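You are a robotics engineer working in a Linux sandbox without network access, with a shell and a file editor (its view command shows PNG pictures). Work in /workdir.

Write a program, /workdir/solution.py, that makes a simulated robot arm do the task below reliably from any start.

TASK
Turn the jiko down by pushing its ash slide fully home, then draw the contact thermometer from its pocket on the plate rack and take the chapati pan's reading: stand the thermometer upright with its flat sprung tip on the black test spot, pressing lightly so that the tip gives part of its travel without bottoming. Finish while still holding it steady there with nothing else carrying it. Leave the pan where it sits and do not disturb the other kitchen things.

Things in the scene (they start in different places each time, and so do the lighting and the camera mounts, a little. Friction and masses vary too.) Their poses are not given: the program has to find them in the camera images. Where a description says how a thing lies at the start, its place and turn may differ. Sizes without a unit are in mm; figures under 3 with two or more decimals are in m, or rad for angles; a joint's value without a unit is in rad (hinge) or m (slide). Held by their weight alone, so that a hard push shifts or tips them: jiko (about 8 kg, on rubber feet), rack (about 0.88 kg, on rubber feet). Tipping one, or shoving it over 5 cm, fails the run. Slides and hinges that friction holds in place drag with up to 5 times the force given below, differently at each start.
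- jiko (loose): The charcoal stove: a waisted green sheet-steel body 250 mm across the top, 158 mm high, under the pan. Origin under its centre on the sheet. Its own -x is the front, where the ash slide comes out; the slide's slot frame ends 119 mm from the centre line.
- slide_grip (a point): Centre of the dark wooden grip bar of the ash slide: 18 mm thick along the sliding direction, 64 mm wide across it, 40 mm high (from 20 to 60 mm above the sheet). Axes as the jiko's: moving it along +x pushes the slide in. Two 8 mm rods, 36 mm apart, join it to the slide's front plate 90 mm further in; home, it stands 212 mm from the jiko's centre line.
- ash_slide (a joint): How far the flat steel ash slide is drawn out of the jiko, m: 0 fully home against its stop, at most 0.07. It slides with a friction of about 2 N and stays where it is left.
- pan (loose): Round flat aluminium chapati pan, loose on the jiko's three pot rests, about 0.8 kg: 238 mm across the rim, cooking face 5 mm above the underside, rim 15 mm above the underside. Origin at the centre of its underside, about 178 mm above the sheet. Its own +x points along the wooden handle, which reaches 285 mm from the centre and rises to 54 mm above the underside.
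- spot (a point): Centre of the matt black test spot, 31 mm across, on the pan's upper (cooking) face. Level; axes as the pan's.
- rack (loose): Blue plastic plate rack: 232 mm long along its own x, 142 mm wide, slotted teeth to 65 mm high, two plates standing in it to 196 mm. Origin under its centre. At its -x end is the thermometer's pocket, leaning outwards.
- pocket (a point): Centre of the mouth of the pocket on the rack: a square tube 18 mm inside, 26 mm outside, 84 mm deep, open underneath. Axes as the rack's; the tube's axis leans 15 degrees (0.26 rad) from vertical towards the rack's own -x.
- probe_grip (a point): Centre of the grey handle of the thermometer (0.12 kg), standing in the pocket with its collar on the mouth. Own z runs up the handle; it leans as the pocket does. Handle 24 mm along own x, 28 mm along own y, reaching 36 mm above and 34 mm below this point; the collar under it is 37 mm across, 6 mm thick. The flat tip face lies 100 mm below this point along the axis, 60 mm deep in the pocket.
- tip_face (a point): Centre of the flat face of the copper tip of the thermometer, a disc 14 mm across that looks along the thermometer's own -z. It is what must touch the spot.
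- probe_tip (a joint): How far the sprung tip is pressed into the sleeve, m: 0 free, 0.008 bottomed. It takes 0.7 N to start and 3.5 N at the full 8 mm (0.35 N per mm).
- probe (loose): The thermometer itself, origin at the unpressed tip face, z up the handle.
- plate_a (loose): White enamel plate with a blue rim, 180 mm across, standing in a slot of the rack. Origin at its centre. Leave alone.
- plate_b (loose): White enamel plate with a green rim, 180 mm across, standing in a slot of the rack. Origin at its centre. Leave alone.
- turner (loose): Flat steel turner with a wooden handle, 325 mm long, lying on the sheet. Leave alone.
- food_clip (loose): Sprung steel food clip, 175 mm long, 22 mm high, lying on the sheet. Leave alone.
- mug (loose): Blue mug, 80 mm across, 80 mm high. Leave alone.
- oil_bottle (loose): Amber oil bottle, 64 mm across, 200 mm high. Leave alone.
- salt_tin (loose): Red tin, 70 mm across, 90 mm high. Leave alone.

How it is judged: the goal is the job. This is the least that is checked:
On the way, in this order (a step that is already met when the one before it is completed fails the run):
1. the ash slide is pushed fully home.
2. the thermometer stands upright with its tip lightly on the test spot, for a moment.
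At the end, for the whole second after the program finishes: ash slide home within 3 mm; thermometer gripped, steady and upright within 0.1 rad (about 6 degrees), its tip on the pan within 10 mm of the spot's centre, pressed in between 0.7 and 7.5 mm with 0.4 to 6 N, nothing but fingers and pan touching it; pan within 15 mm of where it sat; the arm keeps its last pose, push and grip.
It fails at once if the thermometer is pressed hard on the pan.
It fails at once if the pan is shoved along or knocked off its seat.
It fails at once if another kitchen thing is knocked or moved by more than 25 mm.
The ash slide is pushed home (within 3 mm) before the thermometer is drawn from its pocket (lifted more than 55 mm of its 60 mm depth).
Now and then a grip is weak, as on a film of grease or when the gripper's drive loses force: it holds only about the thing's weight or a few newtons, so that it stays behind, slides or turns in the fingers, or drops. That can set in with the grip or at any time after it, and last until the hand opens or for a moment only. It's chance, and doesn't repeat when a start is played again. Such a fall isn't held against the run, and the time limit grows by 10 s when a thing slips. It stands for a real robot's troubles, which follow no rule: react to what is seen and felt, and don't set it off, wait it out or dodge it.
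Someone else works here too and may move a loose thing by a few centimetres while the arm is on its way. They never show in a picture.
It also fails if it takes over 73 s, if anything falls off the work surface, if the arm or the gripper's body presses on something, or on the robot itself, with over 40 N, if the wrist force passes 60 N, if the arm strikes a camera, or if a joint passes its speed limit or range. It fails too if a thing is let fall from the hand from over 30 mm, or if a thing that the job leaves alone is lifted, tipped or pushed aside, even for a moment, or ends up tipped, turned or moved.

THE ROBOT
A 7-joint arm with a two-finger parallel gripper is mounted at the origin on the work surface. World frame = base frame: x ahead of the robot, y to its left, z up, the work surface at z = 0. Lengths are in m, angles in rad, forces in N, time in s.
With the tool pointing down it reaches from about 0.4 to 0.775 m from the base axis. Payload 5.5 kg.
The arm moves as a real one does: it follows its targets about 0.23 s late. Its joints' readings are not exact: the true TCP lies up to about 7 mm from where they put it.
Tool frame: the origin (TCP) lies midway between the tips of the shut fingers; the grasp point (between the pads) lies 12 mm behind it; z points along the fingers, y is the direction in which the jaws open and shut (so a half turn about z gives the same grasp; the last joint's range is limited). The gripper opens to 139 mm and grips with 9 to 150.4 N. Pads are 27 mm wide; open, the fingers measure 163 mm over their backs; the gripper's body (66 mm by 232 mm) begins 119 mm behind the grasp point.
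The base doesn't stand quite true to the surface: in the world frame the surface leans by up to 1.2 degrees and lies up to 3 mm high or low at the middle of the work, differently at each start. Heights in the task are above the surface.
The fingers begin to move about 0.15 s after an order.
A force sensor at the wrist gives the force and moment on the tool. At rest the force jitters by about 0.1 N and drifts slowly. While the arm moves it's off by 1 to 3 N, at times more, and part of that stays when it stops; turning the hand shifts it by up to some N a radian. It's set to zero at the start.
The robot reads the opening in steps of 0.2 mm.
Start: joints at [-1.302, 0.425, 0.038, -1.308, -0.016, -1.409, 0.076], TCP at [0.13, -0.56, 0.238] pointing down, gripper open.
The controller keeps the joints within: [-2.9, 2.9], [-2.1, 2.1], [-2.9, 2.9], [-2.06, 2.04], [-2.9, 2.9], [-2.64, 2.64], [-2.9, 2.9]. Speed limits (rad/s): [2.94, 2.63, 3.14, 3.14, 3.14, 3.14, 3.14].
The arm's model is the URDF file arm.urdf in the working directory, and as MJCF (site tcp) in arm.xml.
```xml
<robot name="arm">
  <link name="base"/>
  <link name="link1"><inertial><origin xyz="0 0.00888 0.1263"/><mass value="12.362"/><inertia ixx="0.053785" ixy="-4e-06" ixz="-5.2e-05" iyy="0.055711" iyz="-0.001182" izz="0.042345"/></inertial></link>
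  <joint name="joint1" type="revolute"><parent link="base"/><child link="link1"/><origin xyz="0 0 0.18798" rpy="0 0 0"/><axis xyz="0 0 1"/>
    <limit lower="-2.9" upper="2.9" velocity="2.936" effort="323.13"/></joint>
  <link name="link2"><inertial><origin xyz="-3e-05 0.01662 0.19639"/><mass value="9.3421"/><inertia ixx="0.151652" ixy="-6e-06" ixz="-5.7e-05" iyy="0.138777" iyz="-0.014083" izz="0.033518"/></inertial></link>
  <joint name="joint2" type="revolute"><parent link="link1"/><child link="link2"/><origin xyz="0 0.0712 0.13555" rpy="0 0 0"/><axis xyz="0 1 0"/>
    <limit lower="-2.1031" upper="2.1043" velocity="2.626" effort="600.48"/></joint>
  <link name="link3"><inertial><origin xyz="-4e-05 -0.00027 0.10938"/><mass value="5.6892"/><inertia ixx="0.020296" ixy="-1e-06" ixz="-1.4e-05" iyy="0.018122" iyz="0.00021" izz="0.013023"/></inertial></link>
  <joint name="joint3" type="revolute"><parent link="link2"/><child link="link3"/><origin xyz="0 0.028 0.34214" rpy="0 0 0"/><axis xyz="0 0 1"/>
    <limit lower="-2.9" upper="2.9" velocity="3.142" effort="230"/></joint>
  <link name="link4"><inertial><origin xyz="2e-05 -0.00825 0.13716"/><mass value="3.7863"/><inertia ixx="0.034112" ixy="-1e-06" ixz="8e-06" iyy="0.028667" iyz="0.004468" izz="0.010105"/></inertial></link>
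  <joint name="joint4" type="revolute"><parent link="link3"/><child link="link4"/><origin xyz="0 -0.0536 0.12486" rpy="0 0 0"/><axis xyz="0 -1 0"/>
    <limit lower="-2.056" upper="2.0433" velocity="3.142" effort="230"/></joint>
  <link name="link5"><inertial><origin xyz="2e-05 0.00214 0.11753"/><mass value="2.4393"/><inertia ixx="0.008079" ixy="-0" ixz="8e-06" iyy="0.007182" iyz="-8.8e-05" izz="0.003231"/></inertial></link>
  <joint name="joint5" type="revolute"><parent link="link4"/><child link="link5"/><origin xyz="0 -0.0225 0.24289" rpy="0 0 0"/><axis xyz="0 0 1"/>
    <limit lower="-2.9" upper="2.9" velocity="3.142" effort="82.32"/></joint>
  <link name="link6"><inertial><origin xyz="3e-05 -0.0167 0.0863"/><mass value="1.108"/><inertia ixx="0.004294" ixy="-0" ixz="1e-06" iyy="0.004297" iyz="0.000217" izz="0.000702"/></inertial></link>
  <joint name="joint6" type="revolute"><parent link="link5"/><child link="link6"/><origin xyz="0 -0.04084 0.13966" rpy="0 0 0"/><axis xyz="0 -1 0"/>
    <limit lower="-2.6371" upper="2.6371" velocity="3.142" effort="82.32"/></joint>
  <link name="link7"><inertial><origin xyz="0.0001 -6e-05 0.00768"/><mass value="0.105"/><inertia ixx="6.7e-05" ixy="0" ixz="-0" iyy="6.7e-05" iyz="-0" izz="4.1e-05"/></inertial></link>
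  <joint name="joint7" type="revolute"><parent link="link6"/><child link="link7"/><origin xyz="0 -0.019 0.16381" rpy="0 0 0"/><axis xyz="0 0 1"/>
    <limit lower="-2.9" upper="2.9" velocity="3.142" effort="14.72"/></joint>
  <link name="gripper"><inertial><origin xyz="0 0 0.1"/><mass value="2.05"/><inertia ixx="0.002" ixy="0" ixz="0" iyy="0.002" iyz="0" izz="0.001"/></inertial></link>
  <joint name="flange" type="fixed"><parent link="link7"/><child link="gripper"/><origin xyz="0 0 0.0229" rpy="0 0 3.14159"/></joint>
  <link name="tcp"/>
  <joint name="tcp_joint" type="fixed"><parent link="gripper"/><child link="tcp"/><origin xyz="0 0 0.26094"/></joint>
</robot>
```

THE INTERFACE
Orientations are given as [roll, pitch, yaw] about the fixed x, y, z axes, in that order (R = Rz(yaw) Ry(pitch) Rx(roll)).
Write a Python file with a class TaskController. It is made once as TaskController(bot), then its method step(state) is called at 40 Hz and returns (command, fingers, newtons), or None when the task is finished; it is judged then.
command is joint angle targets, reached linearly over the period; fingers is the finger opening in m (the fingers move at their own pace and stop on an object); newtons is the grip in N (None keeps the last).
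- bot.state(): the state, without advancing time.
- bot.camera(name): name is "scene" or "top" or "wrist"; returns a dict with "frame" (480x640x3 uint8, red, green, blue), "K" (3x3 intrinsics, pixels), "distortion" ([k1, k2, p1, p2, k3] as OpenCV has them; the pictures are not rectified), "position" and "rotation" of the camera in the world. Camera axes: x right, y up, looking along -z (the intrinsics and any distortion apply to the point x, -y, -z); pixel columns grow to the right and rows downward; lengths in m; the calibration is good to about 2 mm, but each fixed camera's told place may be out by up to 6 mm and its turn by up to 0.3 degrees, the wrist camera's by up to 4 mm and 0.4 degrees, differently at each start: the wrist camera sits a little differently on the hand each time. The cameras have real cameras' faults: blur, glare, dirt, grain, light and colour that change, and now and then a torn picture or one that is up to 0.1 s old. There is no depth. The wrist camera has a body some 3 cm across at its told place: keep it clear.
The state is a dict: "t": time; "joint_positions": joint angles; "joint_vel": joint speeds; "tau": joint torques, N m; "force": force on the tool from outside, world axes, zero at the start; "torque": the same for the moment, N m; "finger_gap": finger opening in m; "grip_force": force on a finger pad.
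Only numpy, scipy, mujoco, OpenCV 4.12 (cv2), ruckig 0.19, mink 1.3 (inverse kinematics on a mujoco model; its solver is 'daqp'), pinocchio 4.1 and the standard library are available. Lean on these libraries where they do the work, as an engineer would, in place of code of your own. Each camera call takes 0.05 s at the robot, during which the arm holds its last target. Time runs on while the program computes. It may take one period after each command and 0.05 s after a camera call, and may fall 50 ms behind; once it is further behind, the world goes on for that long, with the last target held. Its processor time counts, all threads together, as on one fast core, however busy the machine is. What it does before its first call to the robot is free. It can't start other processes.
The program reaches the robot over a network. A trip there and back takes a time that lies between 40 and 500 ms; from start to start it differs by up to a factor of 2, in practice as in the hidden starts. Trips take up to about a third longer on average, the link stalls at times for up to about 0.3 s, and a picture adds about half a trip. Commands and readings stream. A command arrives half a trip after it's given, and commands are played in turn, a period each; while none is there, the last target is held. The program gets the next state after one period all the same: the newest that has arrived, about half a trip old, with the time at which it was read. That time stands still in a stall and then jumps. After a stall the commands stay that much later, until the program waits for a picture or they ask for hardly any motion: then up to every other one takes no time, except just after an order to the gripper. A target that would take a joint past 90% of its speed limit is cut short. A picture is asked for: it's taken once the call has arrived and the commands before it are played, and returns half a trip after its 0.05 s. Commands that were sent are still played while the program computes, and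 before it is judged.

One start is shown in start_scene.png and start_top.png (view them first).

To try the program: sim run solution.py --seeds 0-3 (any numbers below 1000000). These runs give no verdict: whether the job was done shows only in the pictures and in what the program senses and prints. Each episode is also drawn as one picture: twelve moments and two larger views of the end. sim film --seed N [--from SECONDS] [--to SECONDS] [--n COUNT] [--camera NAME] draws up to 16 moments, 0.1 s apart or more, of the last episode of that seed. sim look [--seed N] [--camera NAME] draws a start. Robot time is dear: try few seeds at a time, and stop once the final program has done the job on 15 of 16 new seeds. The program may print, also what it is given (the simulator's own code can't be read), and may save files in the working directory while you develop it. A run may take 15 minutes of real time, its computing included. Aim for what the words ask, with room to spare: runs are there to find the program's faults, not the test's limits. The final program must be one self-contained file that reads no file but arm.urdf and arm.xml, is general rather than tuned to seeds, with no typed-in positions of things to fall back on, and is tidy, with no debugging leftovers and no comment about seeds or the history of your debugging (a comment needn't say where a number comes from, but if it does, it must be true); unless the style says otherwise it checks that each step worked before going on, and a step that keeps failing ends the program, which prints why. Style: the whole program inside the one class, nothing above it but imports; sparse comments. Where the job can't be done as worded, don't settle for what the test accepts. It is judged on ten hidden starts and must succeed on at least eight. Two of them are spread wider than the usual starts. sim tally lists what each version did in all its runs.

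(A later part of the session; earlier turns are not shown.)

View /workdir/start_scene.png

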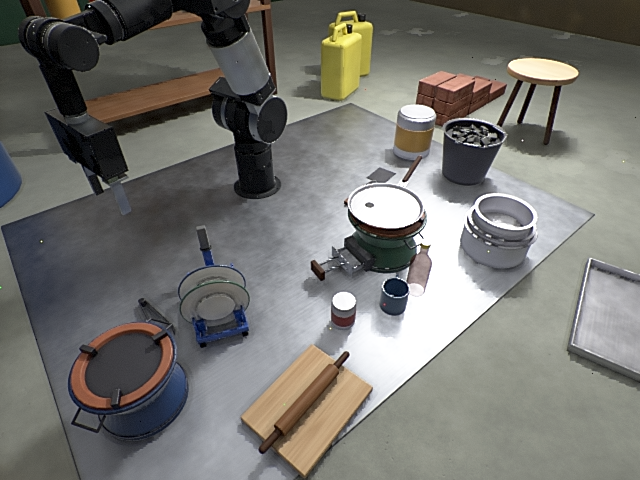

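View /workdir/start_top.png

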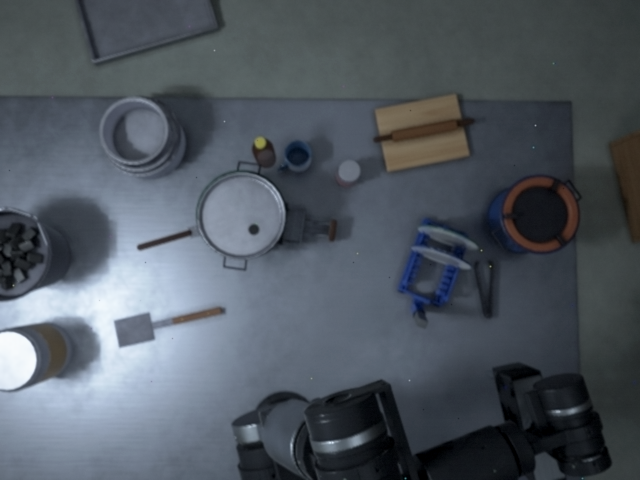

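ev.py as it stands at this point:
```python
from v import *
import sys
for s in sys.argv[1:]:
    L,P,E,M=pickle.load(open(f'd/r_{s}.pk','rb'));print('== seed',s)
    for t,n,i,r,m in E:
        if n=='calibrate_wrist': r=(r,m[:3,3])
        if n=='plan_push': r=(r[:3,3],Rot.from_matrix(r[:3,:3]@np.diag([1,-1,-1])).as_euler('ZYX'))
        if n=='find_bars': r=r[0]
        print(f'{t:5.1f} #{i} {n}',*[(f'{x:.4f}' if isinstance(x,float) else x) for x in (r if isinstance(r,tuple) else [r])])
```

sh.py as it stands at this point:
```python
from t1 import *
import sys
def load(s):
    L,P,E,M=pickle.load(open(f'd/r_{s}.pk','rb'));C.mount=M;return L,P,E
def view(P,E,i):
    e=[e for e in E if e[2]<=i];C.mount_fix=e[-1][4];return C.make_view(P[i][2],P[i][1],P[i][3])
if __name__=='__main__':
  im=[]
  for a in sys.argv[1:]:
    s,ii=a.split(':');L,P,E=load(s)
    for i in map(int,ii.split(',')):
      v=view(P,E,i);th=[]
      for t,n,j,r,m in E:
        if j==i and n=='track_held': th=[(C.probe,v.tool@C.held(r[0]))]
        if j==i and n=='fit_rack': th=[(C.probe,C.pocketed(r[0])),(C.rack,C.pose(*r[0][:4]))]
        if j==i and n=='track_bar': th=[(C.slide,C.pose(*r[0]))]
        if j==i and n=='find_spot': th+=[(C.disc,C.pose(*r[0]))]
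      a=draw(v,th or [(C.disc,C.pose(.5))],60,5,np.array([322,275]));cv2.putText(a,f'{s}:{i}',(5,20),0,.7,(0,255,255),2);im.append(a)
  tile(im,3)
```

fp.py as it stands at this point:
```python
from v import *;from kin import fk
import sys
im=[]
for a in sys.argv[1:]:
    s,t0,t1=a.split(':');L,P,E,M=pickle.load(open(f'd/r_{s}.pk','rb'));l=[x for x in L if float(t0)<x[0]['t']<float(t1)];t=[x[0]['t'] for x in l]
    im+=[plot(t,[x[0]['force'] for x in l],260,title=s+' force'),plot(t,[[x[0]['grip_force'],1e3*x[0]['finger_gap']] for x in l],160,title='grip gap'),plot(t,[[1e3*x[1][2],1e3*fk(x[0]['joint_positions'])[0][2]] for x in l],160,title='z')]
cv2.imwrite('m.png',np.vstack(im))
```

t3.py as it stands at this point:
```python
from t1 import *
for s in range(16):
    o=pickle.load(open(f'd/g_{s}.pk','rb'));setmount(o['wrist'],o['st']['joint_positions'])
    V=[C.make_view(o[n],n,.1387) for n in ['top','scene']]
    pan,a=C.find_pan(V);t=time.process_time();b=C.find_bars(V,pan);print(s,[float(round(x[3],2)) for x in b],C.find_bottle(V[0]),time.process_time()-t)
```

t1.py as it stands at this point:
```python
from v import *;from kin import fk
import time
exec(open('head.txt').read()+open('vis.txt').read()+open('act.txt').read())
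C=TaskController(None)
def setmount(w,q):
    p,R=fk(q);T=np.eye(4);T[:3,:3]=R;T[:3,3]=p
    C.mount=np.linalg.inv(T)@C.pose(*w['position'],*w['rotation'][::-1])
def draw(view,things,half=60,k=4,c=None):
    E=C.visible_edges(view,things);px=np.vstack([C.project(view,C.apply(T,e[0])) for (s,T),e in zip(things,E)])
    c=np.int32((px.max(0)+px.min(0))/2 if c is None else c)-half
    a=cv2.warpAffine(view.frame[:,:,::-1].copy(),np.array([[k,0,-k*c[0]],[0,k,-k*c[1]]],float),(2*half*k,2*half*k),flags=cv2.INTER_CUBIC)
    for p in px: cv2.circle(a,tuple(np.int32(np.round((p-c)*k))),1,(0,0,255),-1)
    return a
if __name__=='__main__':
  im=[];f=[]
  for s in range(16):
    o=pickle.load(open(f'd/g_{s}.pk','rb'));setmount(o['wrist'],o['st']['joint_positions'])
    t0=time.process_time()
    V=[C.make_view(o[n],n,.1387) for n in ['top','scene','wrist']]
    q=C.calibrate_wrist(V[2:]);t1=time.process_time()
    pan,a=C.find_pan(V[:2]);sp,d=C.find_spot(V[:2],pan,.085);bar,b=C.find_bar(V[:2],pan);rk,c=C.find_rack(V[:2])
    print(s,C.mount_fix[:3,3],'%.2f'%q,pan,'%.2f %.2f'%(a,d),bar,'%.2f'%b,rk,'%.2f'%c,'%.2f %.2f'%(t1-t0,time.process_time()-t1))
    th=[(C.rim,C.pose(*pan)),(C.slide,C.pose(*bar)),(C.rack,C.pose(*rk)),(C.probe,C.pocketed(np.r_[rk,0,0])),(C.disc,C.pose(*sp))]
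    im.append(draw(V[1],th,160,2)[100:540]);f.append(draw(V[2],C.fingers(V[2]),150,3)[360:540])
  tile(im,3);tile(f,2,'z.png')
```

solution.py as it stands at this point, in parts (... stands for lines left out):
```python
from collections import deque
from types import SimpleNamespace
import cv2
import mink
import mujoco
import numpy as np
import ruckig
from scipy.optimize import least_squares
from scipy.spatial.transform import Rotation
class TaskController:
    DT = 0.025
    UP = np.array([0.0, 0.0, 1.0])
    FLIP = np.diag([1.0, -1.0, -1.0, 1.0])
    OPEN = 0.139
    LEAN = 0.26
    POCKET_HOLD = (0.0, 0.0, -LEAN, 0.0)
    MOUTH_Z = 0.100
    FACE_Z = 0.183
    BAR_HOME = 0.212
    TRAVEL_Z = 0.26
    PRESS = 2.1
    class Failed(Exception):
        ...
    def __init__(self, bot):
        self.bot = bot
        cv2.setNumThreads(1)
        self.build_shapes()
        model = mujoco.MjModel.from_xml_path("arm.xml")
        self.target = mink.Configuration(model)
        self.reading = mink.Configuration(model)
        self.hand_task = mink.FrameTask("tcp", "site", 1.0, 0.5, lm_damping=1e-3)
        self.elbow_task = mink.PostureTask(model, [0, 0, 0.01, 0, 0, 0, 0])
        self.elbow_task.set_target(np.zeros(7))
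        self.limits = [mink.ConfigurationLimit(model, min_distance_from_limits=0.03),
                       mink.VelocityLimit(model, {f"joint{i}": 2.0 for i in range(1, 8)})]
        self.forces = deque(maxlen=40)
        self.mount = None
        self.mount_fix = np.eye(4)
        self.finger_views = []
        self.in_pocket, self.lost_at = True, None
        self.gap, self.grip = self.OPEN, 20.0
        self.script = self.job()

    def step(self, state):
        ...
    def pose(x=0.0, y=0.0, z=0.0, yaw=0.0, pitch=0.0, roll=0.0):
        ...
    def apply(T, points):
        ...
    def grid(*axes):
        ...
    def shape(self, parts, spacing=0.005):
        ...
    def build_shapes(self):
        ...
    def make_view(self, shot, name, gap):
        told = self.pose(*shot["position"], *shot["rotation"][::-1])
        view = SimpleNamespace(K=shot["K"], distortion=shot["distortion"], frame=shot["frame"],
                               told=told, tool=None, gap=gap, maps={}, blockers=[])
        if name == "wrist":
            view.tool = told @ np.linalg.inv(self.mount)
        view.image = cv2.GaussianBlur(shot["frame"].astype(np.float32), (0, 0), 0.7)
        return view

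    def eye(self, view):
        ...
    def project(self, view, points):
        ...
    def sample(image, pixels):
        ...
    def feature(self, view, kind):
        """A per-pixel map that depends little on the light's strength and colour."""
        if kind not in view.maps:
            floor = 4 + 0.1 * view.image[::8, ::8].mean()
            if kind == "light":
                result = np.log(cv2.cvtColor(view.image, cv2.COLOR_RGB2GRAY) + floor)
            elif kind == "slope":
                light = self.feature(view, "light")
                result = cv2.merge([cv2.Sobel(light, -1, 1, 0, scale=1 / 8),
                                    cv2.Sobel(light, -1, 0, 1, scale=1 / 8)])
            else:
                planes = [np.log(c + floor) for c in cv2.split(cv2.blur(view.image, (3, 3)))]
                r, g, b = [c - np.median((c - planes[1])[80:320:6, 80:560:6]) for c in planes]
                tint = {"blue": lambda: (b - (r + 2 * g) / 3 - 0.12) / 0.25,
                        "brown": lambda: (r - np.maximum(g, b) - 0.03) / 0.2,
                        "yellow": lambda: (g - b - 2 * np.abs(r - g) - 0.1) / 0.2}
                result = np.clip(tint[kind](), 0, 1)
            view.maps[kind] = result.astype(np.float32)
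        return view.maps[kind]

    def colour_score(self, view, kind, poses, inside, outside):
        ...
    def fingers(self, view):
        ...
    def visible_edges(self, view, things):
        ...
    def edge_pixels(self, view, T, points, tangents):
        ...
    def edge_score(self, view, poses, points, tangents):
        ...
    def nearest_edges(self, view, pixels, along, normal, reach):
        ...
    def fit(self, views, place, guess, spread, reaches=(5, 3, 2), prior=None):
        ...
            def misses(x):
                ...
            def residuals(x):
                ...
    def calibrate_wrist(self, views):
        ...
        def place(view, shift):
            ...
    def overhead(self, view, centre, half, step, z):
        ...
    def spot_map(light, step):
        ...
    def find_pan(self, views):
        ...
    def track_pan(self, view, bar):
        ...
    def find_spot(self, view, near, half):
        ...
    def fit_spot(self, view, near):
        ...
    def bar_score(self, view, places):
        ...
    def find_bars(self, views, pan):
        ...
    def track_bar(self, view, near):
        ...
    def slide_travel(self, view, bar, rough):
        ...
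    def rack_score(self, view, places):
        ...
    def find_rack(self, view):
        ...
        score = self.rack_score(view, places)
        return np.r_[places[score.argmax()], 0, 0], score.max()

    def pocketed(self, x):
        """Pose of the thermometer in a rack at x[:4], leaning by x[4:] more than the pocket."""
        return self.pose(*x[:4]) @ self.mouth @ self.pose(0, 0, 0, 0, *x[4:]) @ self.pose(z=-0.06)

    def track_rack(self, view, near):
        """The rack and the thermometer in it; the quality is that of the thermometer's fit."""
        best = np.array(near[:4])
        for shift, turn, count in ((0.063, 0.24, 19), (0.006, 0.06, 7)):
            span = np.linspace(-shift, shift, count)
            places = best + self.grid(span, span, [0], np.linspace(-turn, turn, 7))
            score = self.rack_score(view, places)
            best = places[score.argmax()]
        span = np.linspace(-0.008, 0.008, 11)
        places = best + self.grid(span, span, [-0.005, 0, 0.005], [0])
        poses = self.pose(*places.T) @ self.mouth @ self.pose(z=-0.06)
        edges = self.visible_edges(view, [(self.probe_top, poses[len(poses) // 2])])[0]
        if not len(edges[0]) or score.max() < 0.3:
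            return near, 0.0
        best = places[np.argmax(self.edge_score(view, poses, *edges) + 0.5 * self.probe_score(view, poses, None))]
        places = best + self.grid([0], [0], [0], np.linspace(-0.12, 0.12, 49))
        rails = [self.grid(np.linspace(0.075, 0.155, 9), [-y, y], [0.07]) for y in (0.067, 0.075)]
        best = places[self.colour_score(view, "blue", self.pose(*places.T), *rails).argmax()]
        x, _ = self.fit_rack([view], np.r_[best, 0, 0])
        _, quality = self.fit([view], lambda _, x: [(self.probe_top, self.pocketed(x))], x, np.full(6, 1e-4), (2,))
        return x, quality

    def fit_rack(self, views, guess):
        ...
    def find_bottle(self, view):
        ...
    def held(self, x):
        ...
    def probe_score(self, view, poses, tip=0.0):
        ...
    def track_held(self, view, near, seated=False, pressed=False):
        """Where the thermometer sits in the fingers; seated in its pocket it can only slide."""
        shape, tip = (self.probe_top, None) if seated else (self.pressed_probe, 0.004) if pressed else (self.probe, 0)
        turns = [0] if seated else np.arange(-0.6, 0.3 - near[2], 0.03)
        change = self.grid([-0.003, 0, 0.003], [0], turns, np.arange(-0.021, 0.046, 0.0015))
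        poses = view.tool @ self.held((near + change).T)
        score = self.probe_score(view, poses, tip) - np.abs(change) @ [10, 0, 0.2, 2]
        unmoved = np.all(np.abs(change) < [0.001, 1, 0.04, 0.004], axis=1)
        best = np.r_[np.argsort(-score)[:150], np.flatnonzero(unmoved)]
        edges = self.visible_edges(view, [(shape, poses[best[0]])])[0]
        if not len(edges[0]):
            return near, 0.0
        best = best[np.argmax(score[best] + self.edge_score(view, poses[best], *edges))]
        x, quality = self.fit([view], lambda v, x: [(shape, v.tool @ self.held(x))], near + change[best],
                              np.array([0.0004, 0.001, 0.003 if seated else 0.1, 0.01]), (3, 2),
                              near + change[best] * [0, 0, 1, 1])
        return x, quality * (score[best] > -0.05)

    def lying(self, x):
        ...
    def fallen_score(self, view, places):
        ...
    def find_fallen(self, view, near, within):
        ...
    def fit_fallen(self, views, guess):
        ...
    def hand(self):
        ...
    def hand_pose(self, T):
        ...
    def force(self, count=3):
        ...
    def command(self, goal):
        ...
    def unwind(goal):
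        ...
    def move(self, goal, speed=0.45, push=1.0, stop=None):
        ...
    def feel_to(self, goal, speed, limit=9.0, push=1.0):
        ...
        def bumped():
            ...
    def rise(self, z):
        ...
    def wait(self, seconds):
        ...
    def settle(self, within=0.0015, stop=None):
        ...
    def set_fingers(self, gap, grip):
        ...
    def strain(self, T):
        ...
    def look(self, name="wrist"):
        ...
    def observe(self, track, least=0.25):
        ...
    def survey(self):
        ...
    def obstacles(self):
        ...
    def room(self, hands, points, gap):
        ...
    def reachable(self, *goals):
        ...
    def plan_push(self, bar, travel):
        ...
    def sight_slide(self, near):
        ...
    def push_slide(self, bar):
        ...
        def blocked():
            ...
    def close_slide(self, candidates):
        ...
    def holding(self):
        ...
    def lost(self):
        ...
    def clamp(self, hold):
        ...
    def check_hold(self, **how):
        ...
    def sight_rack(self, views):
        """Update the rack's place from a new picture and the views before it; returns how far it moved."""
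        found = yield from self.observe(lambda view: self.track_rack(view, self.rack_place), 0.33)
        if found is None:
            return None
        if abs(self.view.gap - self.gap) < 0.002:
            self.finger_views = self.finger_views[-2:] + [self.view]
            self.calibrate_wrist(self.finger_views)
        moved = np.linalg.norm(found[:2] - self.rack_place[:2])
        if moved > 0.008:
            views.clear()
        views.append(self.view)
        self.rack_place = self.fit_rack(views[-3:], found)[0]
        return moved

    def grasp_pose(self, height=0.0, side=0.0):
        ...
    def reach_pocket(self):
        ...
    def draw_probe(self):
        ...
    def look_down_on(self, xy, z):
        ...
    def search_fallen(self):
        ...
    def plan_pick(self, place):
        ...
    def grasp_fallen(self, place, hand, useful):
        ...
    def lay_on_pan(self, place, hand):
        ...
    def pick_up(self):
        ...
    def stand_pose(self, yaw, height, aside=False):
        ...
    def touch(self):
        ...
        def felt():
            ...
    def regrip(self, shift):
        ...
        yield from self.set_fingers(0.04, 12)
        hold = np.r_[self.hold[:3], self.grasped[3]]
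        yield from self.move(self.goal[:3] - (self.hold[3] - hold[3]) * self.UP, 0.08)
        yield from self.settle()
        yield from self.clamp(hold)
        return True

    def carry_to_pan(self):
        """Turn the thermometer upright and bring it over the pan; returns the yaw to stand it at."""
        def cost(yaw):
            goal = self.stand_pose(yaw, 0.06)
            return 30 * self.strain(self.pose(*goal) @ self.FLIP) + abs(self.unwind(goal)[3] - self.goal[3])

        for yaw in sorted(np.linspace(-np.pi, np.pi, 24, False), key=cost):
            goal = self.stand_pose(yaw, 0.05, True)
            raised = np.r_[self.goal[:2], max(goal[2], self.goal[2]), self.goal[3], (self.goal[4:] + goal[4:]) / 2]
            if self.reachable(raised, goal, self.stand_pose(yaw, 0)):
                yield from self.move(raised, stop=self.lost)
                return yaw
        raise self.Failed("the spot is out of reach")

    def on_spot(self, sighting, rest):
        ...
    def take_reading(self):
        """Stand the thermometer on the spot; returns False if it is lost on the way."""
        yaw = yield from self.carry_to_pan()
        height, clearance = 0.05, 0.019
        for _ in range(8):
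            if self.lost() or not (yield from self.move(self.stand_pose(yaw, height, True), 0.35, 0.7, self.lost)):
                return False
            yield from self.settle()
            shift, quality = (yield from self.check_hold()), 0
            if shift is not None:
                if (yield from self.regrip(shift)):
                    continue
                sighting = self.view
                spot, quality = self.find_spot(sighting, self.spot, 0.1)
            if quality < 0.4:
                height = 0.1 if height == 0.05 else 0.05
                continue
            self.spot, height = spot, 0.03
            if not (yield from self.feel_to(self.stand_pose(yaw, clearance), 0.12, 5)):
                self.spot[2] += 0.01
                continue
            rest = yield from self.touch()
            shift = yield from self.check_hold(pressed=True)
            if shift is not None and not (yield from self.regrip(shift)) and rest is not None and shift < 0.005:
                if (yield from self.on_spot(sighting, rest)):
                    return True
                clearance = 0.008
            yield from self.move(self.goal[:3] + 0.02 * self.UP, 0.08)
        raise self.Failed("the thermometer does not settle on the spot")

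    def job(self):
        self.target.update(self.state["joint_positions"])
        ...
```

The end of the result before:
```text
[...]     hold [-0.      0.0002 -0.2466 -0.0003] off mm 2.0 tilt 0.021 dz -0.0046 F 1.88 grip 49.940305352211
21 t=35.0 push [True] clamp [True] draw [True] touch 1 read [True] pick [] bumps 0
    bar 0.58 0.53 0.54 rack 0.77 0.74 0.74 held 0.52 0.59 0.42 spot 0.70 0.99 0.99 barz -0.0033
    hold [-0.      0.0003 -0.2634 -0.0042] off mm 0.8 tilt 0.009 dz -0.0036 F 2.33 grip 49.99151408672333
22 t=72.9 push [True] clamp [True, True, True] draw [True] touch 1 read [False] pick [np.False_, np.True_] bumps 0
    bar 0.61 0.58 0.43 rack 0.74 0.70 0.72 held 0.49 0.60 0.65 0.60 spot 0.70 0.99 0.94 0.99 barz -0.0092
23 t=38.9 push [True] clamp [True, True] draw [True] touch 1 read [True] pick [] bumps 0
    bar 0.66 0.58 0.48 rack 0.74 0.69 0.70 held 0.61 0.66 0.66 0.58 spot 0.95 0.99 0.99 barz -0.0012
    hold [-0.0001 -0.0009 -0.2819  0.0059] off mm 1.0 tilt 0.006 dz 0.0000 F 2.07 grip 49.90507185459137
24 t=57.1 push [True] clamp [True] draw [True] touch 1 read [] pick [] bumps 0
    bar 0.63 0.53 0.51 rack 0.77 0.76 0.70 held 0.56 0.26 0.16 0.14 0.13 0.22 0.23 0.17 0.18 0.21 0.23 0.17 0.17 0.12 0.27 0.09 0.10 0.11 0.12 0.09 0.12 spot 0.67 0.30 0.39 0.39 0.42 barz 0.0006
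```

```bash
cd /workdir; python3 ev.py 22 23 24 | awk '$1>24 || /==/' | grep -v -e feel_to -e calib -e fit_rack -e check_hold -e '^ \[' | head -120; python3 sh.py 24:11,12,14,17,22,30; cp m.png z.png; python3 fp.py 24:25:45
```

View /workdir/z.png

View /workdir/m.png

```text
== seed 22
 24.1 #10 track_held [ 0.      0.0003 -0.2604 -0.0002] 0.4898
 25.2 #10 draw_probe True
 25.9 #10 carry_to_pan -0.7854
 26.8 #10 take_reading False
 28.9 #11 fit_fallen [ 0.4938  0.0164  0.0081 -1.8326  0.0147] 0.5400
 28.9 #11 find_fallen [ 0.4938  0.0164  0.0081 -1.8326  0.0147] 0.7525
 30.9 #12 fit_fallen [ 0.4913  0.0089  0.0082 -1.8897 -0.0352] 0.4645
 30.9 #12 find_fallen [ 0.4913  0.0089  0.0082 -1.8897 -0.0352] 0.7474
 30.9 #12 fit_fallen [ 0.4911  0.009   0.009  -1.8886 -0.0374] 0.3910
 30.9 #12 search_fallen [ 0.4911  0.009   0.009  -1.8886 -0.0374]
 30.9 #12 plan_pick [[ 0.2986  0.9499  0.0924  0.4911]
 39.0 #12 clamp True
 40.9 #12 grasp_fallen True
 46.9 #12 lay_on_pan None
 46.9 #12 pick_up False
 50.0 #13 fit_fallen [0.6021 0.1152 0.1936 1.8902 0.0485] 0.4965
 50.0 #13 find_fallen [0.6021 0.1152 0.1936 1.8902 0.0485] 0.7422
 51.5 #14 fit_fallen [0.6005 0.1191 0.1928 1.8903 0.0039] 0.4397
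 51.5 #14 find_fallen [0.6005 0.1191 0.1928 1.8903 0.0039] 0.7114
 51.5 #14 fit_fallen [0.6005 0.1192 0.193  1.8911 0.0018] 0.4217
 51.5 #14 search_fallen [0.6005 0.1192 0.193  1.8911 0.0018]
 51.5 #14 plan_pick [[-0.2304  0.9491 -0.2146  0.6005]
 54.5 #15 fit_fallen [ 0.6099  0.1173  0.1947  1.9407 -0.0235] 0.5270
 54.5 #15 find_fallen [ 0.6099  0.1173  0.1947  1.9407 -0.0235] 0.7038
 59.3 #15 clamp True
 60.4 #15 grasp_fallen True
 60.4 #15 pick_up True
 61.4 #15 carry_to_pan 1.8326
 63.5 #16 track_held [-0.0126  0.0008 -0.8957  0.0116] 0.5955
 63.5 #16 regrip False
 63.5 #16 fit_spot [0.5566 0.0949 0.1738] 0.9897
 63.5 #16 find_spot [0.5566 0.0949 0.1738] 0.9897
 68.8 #16 touch -0.9129
 69.0 #17 track_held [-0.0126  0.0011 -0.8805  0.0118] 0.6517
 69.0 #17 regrip False
 69.0 #17 fit_spot [0.5574 0.0997 0.1799] 0.9416
 69.2 #17 on_spot False
 71.2 #18 track_held [-0.0126  0.0008 -0.8915  0.0117] 0.5968
 71.2 #18 regrip False
 71.2 #18 fit_spot [0.5566 0.0995 0.1799] 0.9879
 71.2 #18 find_spot [0.5566 0.0995 0.1799] 0.9879
== seed 23
 24.9 #10 draw_probe True
 25.7 #10 carry_to_pan -0.5236
 28.5 #11 track_held [-0.0001 -0.0015 -0.2734  0.0463] 0.6565
 31.0 #11 clamp True
 31.0 #11 regrip True
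 32.5 #12 track_held [ 0.     -0.001  -0.2764  0.0061] 0.6623
 32.5 #12 regrip False
 32.5 #12 fit_spot [0.5308 0.1575 0.1818] 0.9895
 32.5 #12 find_spot [0.5308 0.1575 0.1818] 0.9895
 38.4 #12 touch -1.4599
 38.7 #13 track_held [-0.0001 -0.0009 -0.2819  0.0059] 0.5848
 38.7 #13 regrip False
 38.7 #13 fit_spot [0.5304 0.1577 0.183 ] 0.9879
 38.9 #13 on_spot True
 38.9 #13 take_reading True
== seed 24
 25.0 #10 track_held [-0.      0.0002 -0.2602 -0.0026] 0.5645
 26.1 #10 draw_probe True
 26.8 #10 carry_to_pan -1.5708
 30.1 #11 track_held [-0.     -0.0005 -0.285   0.0341] 0.2575
 30.1 #11 regrip False
 30.1 #11 fit_spot [0.6241 0.2081 0.1836] 0.3031
 30.1 #11 find_spot [0.6241 0.2081 0.1836] 0.3031
 31.8 #12 track_held [ 0.     -0.0003 -0.416   0.0858] 0.1572
 32.1 #13 track_held [ 0.     -0.0006 -0.4162  0.084 ] 0.1436
 32.5 #14 track_held [ 0.     -0.0006 -0.4239  0.0806] 0.1257
 34.0 #15 track_held [-0.      0.     -0.3115  0.071 ] 0.2168
 34.4 #16 track_held [-0.      0.     -0.3353  0.0686] 0.2344
 34.4 #16 regrip False
 34.4 #16 fit_spot [0.6251 0.2088 0.1836] 0.3883
 34.4 #16 find_spot [0.6251 0.2088 0.1836] 0.3883
 37.1 #17 track_held [ 0.      0.0001 -0.4621  0.1107] 0.1672
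 37.5 #18 track_held [ 0.      0.0002 -0.4367  0.1182] 0.1833
 37.9 #19 track_held [ 0.      0.0004 -0.4369  0.119 ] 0.2075
 39.6 #20 track_held [-0.      0.     -0.3895  0.0966] 0.2297
 39.6 #20 regrip False
 39.6 #20 fit_spot [0.6252 0.2083 0.1836] 0.3881
 39.6 #20 find_spot [0.6252 0.2083 0.1836] 0.3881
 42.3 #21 track_held [-0.     -0.0001 -0.6433  0.1031] 0.1655
 42.7 #22 track_held [-0.     -0.0002 -0.6533  0.0954] 0.1669
 43.0 #23 track_held [-0.      0.0001 -0.6225  0.1039] 0.1244
 44.8 #24 track_held [-0.      0.0001 -0.4423  0.1223] 0.2719
 44.8 #24 regrip False
 44.8 #24 fit_spot [0.6244 0.2116 0.1836] 0.4220
 44.8 #24 find_spot [0.6244 0.2116 0.1836] 0.4220
 52.9 #24 touch None
 53.6 #25 track_held [-0.      0.0001 -0.8963  0.1237] 0.0880
 54.0 #26 track_held [-0.      0.0002 -0.8979  0.123 ] 0.0974
 54.4 #27 track_held [-0.      0.0003 -0.8979  0.1231] 0.1070
 56.4 #28 track_held [-0.     -0.0012 -0.4707  0.1391] 0.1238
 56.8 #29 track_held [-0.     -0.0008 -0.4723  0.1385] 0.0889
 57.1 #30 track_held [-0.     -0.0011 -0.4693  0.1391] 0.1181
```

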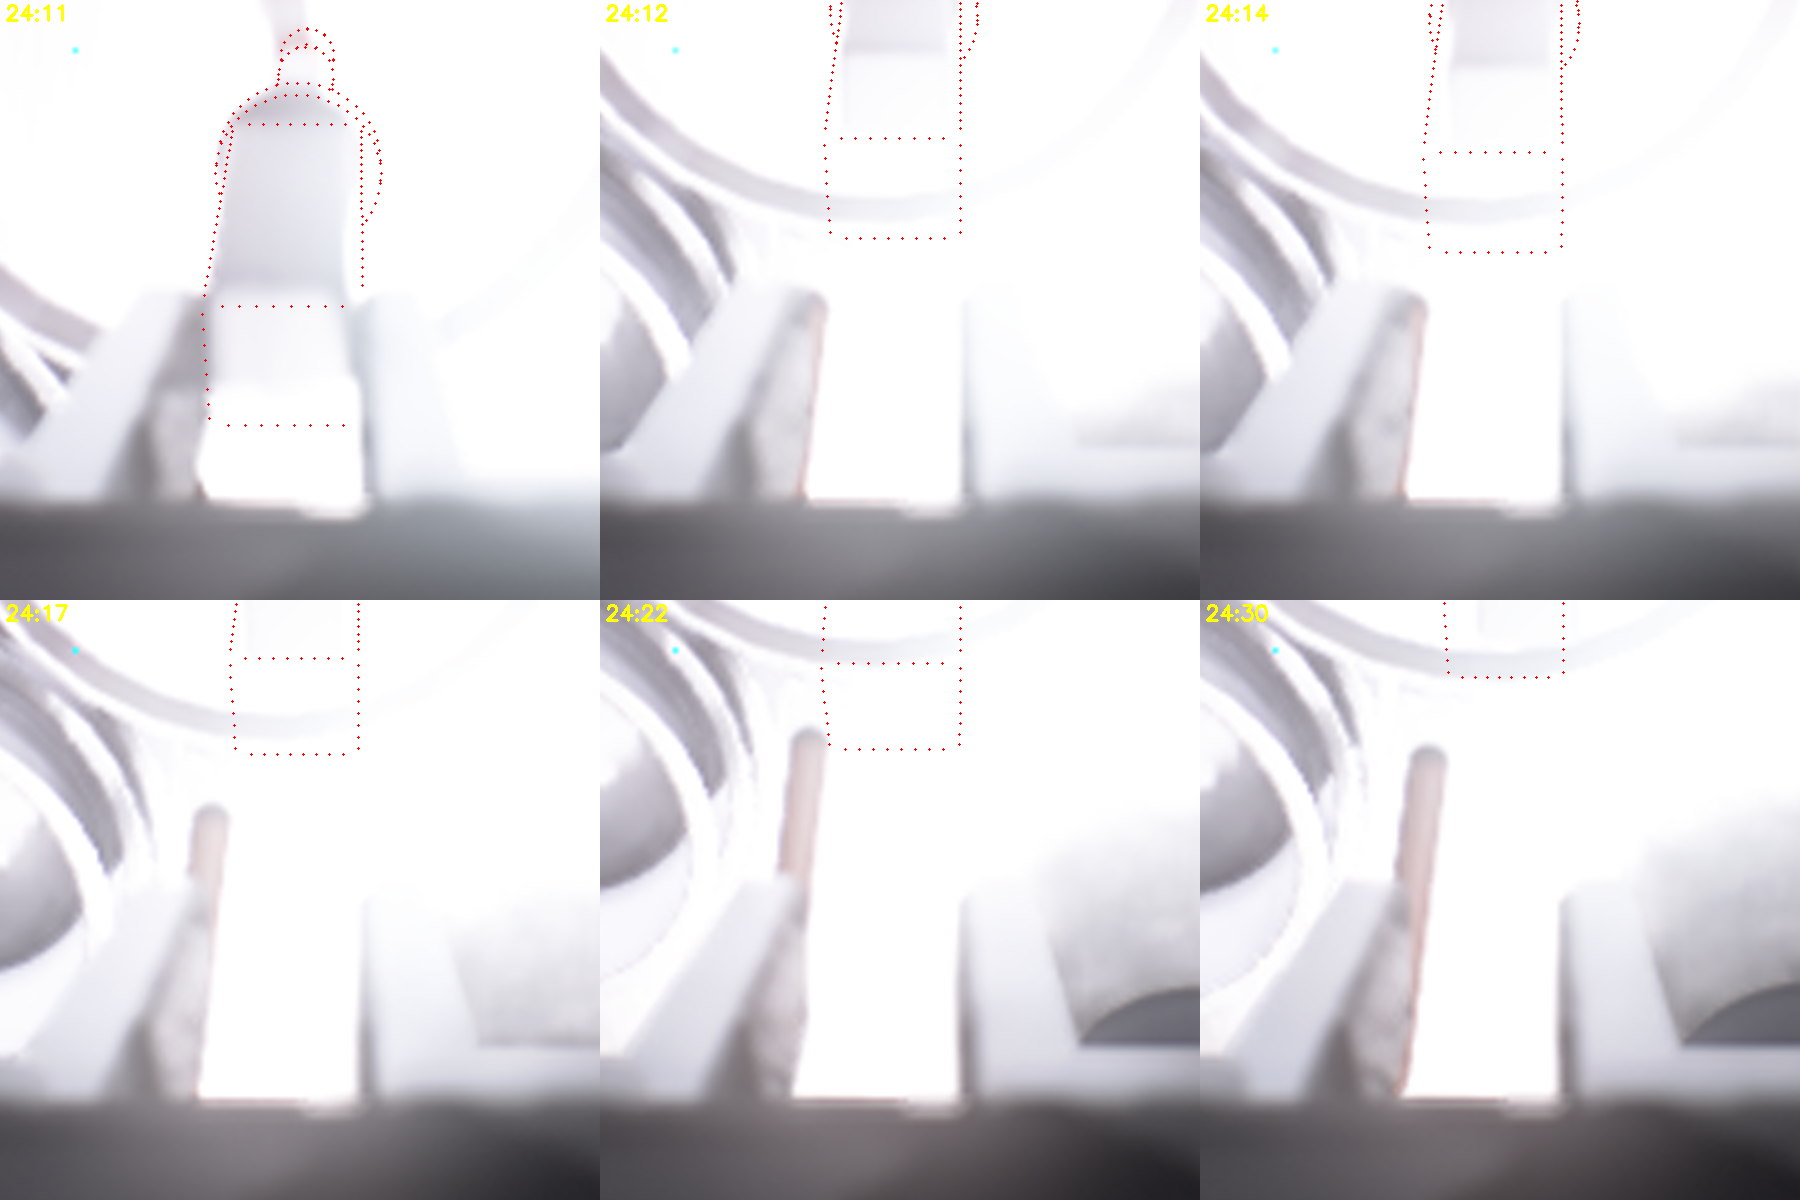

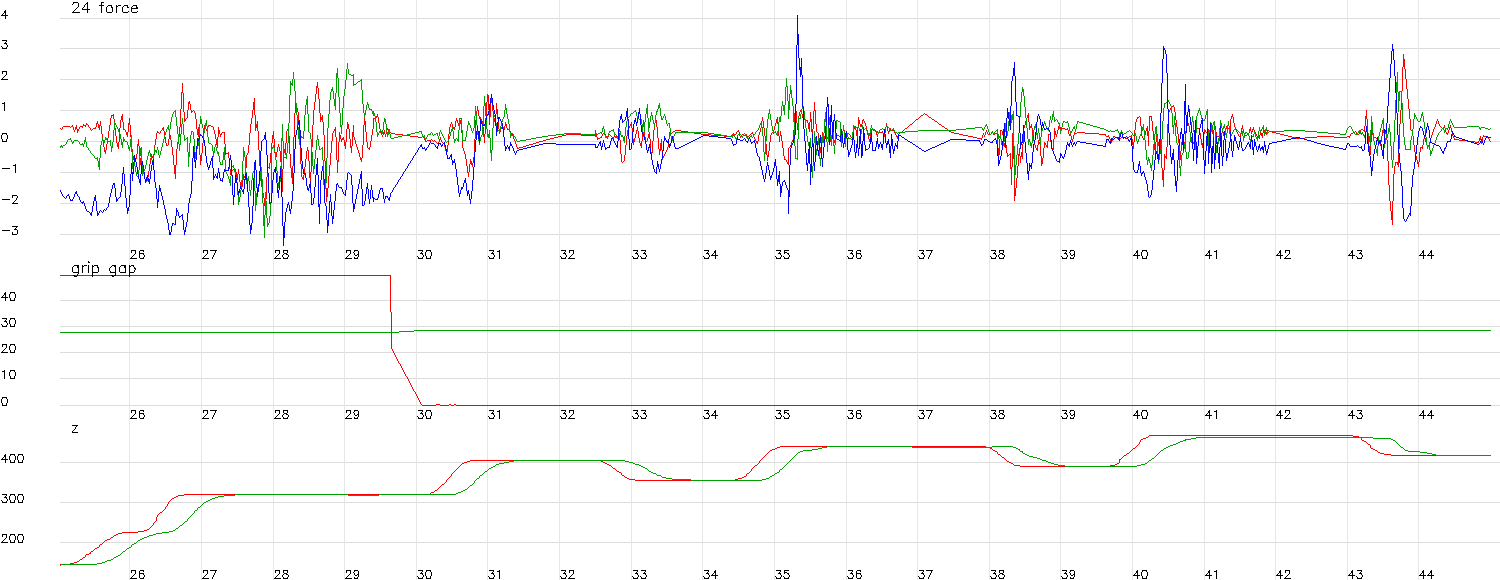

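```bash
cd /workdir; cat > reg.py <<'E'
from sh import *
import glob,sys
res={}
for f in sorted(glob.glob('d/r_*.pk')):
  s=int(f[4:-3]);L,P,E=load(s);out=[];last={}
  for t,n,i,r,m in E:
    if n not in('track_bar','track_rack','track_held','find_spot') or P[i][1]!='wrist' or (s==24 and i>16): continue
    v=view(P,E,i)
    if n=='track_bar': x,q=C.track_bar(v,r[0]+[.015,.01,0,.03])
    if n=='track_rack': x,q=C.track_rack(v,r[0]*[1,1,0,1,0,0]+[.02,-.02,0,.05,0,0])
    if n=='track_held':
        seated=v.tool[2,3]<.2;pr=any(e[1]=='touch' and e[2]==i-1 for e in E);g=np.array([0,0,-.26,0]) if r[0][2]>-.6 else np.r_[r[0][0],0,-.85,.012]
        x,q=C.track_held(v,g,seated,pr);d=np.linalg.norm((C.held(x)-C.held(r[0]))[:3,3]);v.blockers=[(C.probe,v.tool@C.held(x))]
    if n=='find_spot': x,q=C.find_spot(v,r[0]+[.02,.02,0],.1)
    if n!='track_held': d=np.linalg.norm(x[:2]-r[0][:2])
    res.setdefault(n,[]).append((q,r[1],d*1e3,s,i))
for n,a in res.items():
    a=np.array(a);print(n,len(a),'mean q %.2f was %.2f'%(a[:,0].mean(),a[:,1].mean()));print(np.round(a[np.argsort(a[:,0])[:5]],2).tolist());print(np.round(a[np.argsort(-a[:,2])[:5]],2).tolist())
E
python3 - <<'E'
s=open('vis.txt').read()
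s=s.replace('''        view.image = cv2.GaussianBlur(shot["frame"].astype(np.float32), (0, 0), 0.7)
''','''        view.plain = cv2.GaussianBlur(shot["frame"].astype(np.float32), (0, 0), 0.7)
        # Stretched highlights keep edges usable in washed-out pictures.
        view.image = view.plain + 4 * np.maximum(view.plain - 200, 0)
''').replace(' frame=shot["frame"],','').replace("4 + 0.1 * view.image[","4 + 0.1 * view.plain[").replace("cv2.blur(view.image, (3, 3))","cv2.blur(view.plain, (3, 3))")
s=s.replace("        poses = view.tool @ self.held((near + change).T)","        change = change[near[3] + change[:, 3] < 0.06]\n        poses = view.tool @ self.held((near + change).T)")
open('vis.txt','w').write(s)
h=open('head.txt').read()
h=h.replace("        self.target = mink","        model.jnt_range[3, 1] = -0.3  # keeps the elbow off its straight singularity\n        self.target = mink").replace("lm_damping=1e-3","lm_damping=1.0")
open('head.txt','w').write(h)
s=open('act.txt').read()
s=s.replace('''    def carry_to_pan(self):
        """Turn the thermometer upright and bring it over the pan; returns the yaw to stand it at."""
        def cost(yaw):
            goal = self.stand_pose(yaw, 0.06)
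            return 30 * self.strain(self.pose(*goal) @ self.FLIP) + abs(self.unwind(goal)[3] - self.goal[3])
''','''    def choose_yaw(self, tried):
        """Raise the thermometer and pick a yaw to stand it at, unlike those already tried."""
        def cost(yaw):
            goal = self.stand_pose(yaw, 0.06)
            return (30 * self.strain(self.pose(*goal) @ self.FLIP) + abs(self.unwind(goal)[3] - self.goal[3])
                    + sum(np.cos(yaw - other) > 0.7 for other in tried) * 2)
''').replace("yaw = yield from self.carry_to_pan()\n","tried = []\n        yaw = yield from self.choose_yaw(tried)\n")
s=s.replace('''                height = 0.1 if height == 0.05 else 0.05
                continue''','''                tried.append(yaw)
                yaw, height = (yield from self.choose_yaw(tried)), 0.05
                continue''')
s=s.replace('''                clearance = 0.008
''','''                clearance, tried = 0.008, tried + [yaw]
''').replace('''            yield from self.move(self.goal[:3] + 0.02 * self.UP, 0.08)
        raise''','''            yield from self.move(self.goal[:3] + 0.02 * self.UP, 0.08)
            if rest is not None and (shift is None or tried.count(yaw) > 1):
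                tried.append(yaw)
                yaw, clearance = (yield from self.choose_yaw(tried)), 0.019
        raise''')
open('act.txt','w').write(s)
E
sed -i 's/carry_to_pan/choose_yaw/' dbg.txt; sed -i 's/view.frame\[:,:,::-1\].copy()/view.plain[:,:,::-1].astype("u1")/' t1.py; python3 reg.py; cat > t3.py <<'E'
from sh import *
import glob
for f in sorted(glob.glob('d/r_*.pk')):
    s=int(f[4:-3]);L,P,E=load(s);V=[view(P,E,i) for i in range(3)];q=C.calibrate_wrist(V[:1]);pan,a=C.find_pan(V[1:]);b=C.find_bars(V[1:],pan);t=[e[3][0] for e in E if e[1]=='track_bar'][0]
    print(s,'%.2f'%q,C.mount_fix[:3,3]-E[0][4][:3,3],'pan %.2f'%a,'rack %.2f'%C.find_rack(V[1])[1],[int(1e3*np.linalg.norm(x[:2]-t[:2])) for x in b[:2]],C.find_bottle(V[1]))
E
python3 t3.py
```

```text
track_bar 87 mean q 0.52 was 0.55
[[0.32, 0.54, 2.11, 8.0, 5.0], [0.35, 0.45, 5.84, 13.0, 5.0], [0.35, 0.46, 3.24, 19.0, 5.0], [0.37, 0.48, 2.46, 9.0, 5.0], [0.38, 0.52, 2.37, 11.0, 5.0]]
[[0.46, 0.54, 9.37, 4.0, 9.0], [0.38, 0.59, 9.05, 4.0, 12.0], [0.67, 0.49, 8.5, 4.0, 13.0], [0.51, 0.52, 6.11, 13.0, 4.0], [0.4, 0.6, 5.89, 12.0, 4.0]]
track_rack 82 mean q 0.71 was 0.73
[[0.5, 0.79, 1.63, 10.0, 8.0], [0.51, 0.7, 1.62, 10.0, 7.0], [0.53, 0.75, 1.31, 10.0, 6.0], [0.57, 0.82, 1.02, 8.0, 7.0], [0.58, 0.43, 6.3, 6.0, 6.0]]
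[[0.58, 0.43, 6.3, 6.0, 6.0], [0.76, 0.71, 2.0, 4.0, 17.0], [0.74, 0.73, 1.92, 3.0, 8.0], [0.68, 0.48, 1.75, 3.0, 6.0], [0.5, 0.79, 1.63, 10.0, 8.0]]
track_held 85 mean q 0.54 was 0.54
[[0.19, 0.13, 61.84, 24.0, 14.0], [0.2, 0.22, 36.3, 24.0, 15.0], [0.2, 0.14, 67.26, 24.0, 13.0], [0.21, 0.16, 68.79, 24.0, 12.0], [0.27, 0.23, 29.26, 24.0, 16.0]]
[[0.21, 0.16, 68.79, 24.0, 12.0], [0.2, 0.14, 67.26, 24.0, 13.0], [0.19, 0.13, 61.84, 24.0, 14.0], [0.2, 0.22, 36.3, 24.0, 15.0], [0.27, 0.23, 29.26, 24.0, 16.0]]
find_spot 29 mean q 0.88 was 0.90
[[0.42, 0.3, 0.29, 24.0, 11.0], [0.47, 0.39, 0.41, 24.0, 16.0], [0.54, 0.99, 2.6, 10.0, 17.0], [0.64, 0.99, 1.09, 16.0, 10.0], [0.72, 0.99, 1.11, 8.0, 11.0]]
[[0.54, 0.99, 2.6, 10.0, 17.0], [0.79, 0.65, 1.43, 11.0, 11.0], [1.0, 0.57, 1.24, 0.0, 11.0], [0.72, 0.99, 1.11, 8.0, 11.0], [0.64, 0.99, 1.09, 16.0, 10.0]]
0 0.47 [0.0007 0.0003 0.0012] pan 0.97 rack 0.94 [13, 452] [ 0.79  -0.164  0.2  ]
1 0.57 [0. 0. 0.] pan 0.89 rack 0.98 [2, 495] [ 0.79  -0.074  0.2  ]
10 0.76 [ 0.0004 -0.0002 -0.0007] pan 0.99 rack 0.94 [7, 339] [ 0.82  -0.068  0.2  ]
11 0.45 [-0.0015 -0.001  -0.0022] pan 0.95 rack 0.75 [10, 364] [0.808 0.082 0.2  ]
12 0.69 [0. 0. 0.] pan 0.87 rack 0.94 [4, 322] [ 0.748 -0.038  0.2  ]
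13 0.70 [-0.     -0.0005  0.001 ] pan 1.05 rack 0.91 [4, 161] [ 0.82  -0.134  0.2  ]
14 0.55 [-0.0004 -0.0007  0.001 ] pan 1.00 rack 0.95 [4, 380] [0.748 0.1   0.2  ]
15 0.59 [ 0.0002 -0.0006  0.001 ] pan 0.98 rack 0.96 [12, 29] [0.742 0.028 0.2  ]
16 0.56 [ 0.     -0.0006  0.0022] pan 0.93 rack 0.95 [7, 37] [ 0.79 -0.2   0.2 ]
17 0.61 [0. 0. 0.] pan 1.10 rack 0.98 [9, 31] [ 0.742 -0.056  0.2  ]
18 0.46 [0. 0. 0.] pan 0.98 rack 1.00 [2, 260] [0.784 0.07  0.2  ]
19 0.72 [0. 0. 0.] pan 1.02 rack 0.95 [3, 38] [ 0.796 -0.188  0.2  ]
2 0.61 [0. 0. 0.] pan 0.92 rack 0.97 [3, 37] [ 0.772 -0.188  0.2  ]
20 0.64 [ 0. -0.  0.] pan 0.97 rack 0.94 [12, 261] [ 0.73  -0.194  0.2  ]
21 0.60 [-0.  0.  0.] pan 1.02 rack 0.97 [4, 41] [ 0.778 -0.17   0.2  ]
22 0.62 [0. 0. 0.] pan 1.02 rack 0.93 [9, 154] [ 0.796 -0.026  0.2  ]
23 0.59 [ 0.0001 -0.0001  0.0001] pan 1.02 rack 0.95 [4, 351] [0.808 0.04  0.2  ]
24 0.37 [-0.0001 -0.0002 -0.0003] pan 1.08 rack 0.97 [5, 33] [ 0.802 -0.068  0.2  ]
3 0.64 [ 0.     -0.      0.0001] pan 1.02 rack 0.94 [12, 31] [0.802 0.094 0.2  ]
4 0.56 [ 0.0002 -0.0002 -0.0001] pan 0.95 rack 0.94 [5, 164] [0.832 0.01  0.2  ]
5 0.68 [-0.     -0.0001  0.0002] pan 0.98 rack 0.92 [8, 43] [ 0.802 -0.08   0.2  ]
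6 0.53 [0.0006 0.0004 0.001 ] pan 1.02 rack 0.90 [8, 397] [ 0.772 -0.134  0.2  ]
7 0.74 [ 0.0001 -0.0001  0.0001] pan 0.98 rack 0.97 [6, 39] [0.808 0.046 0.2  ]
8 0.63 [ 0.0002 -0.0002 -0.0001] pan 1.04 rack 0.95 [11, 409] [ 0.76  -0.026  0.2  ]
9 0.54 [ 0.     -0.0001  0.0005] pan 0.92 rack 0.92 [4, 40] [ 0.802 -0.188  0.2  ]
```

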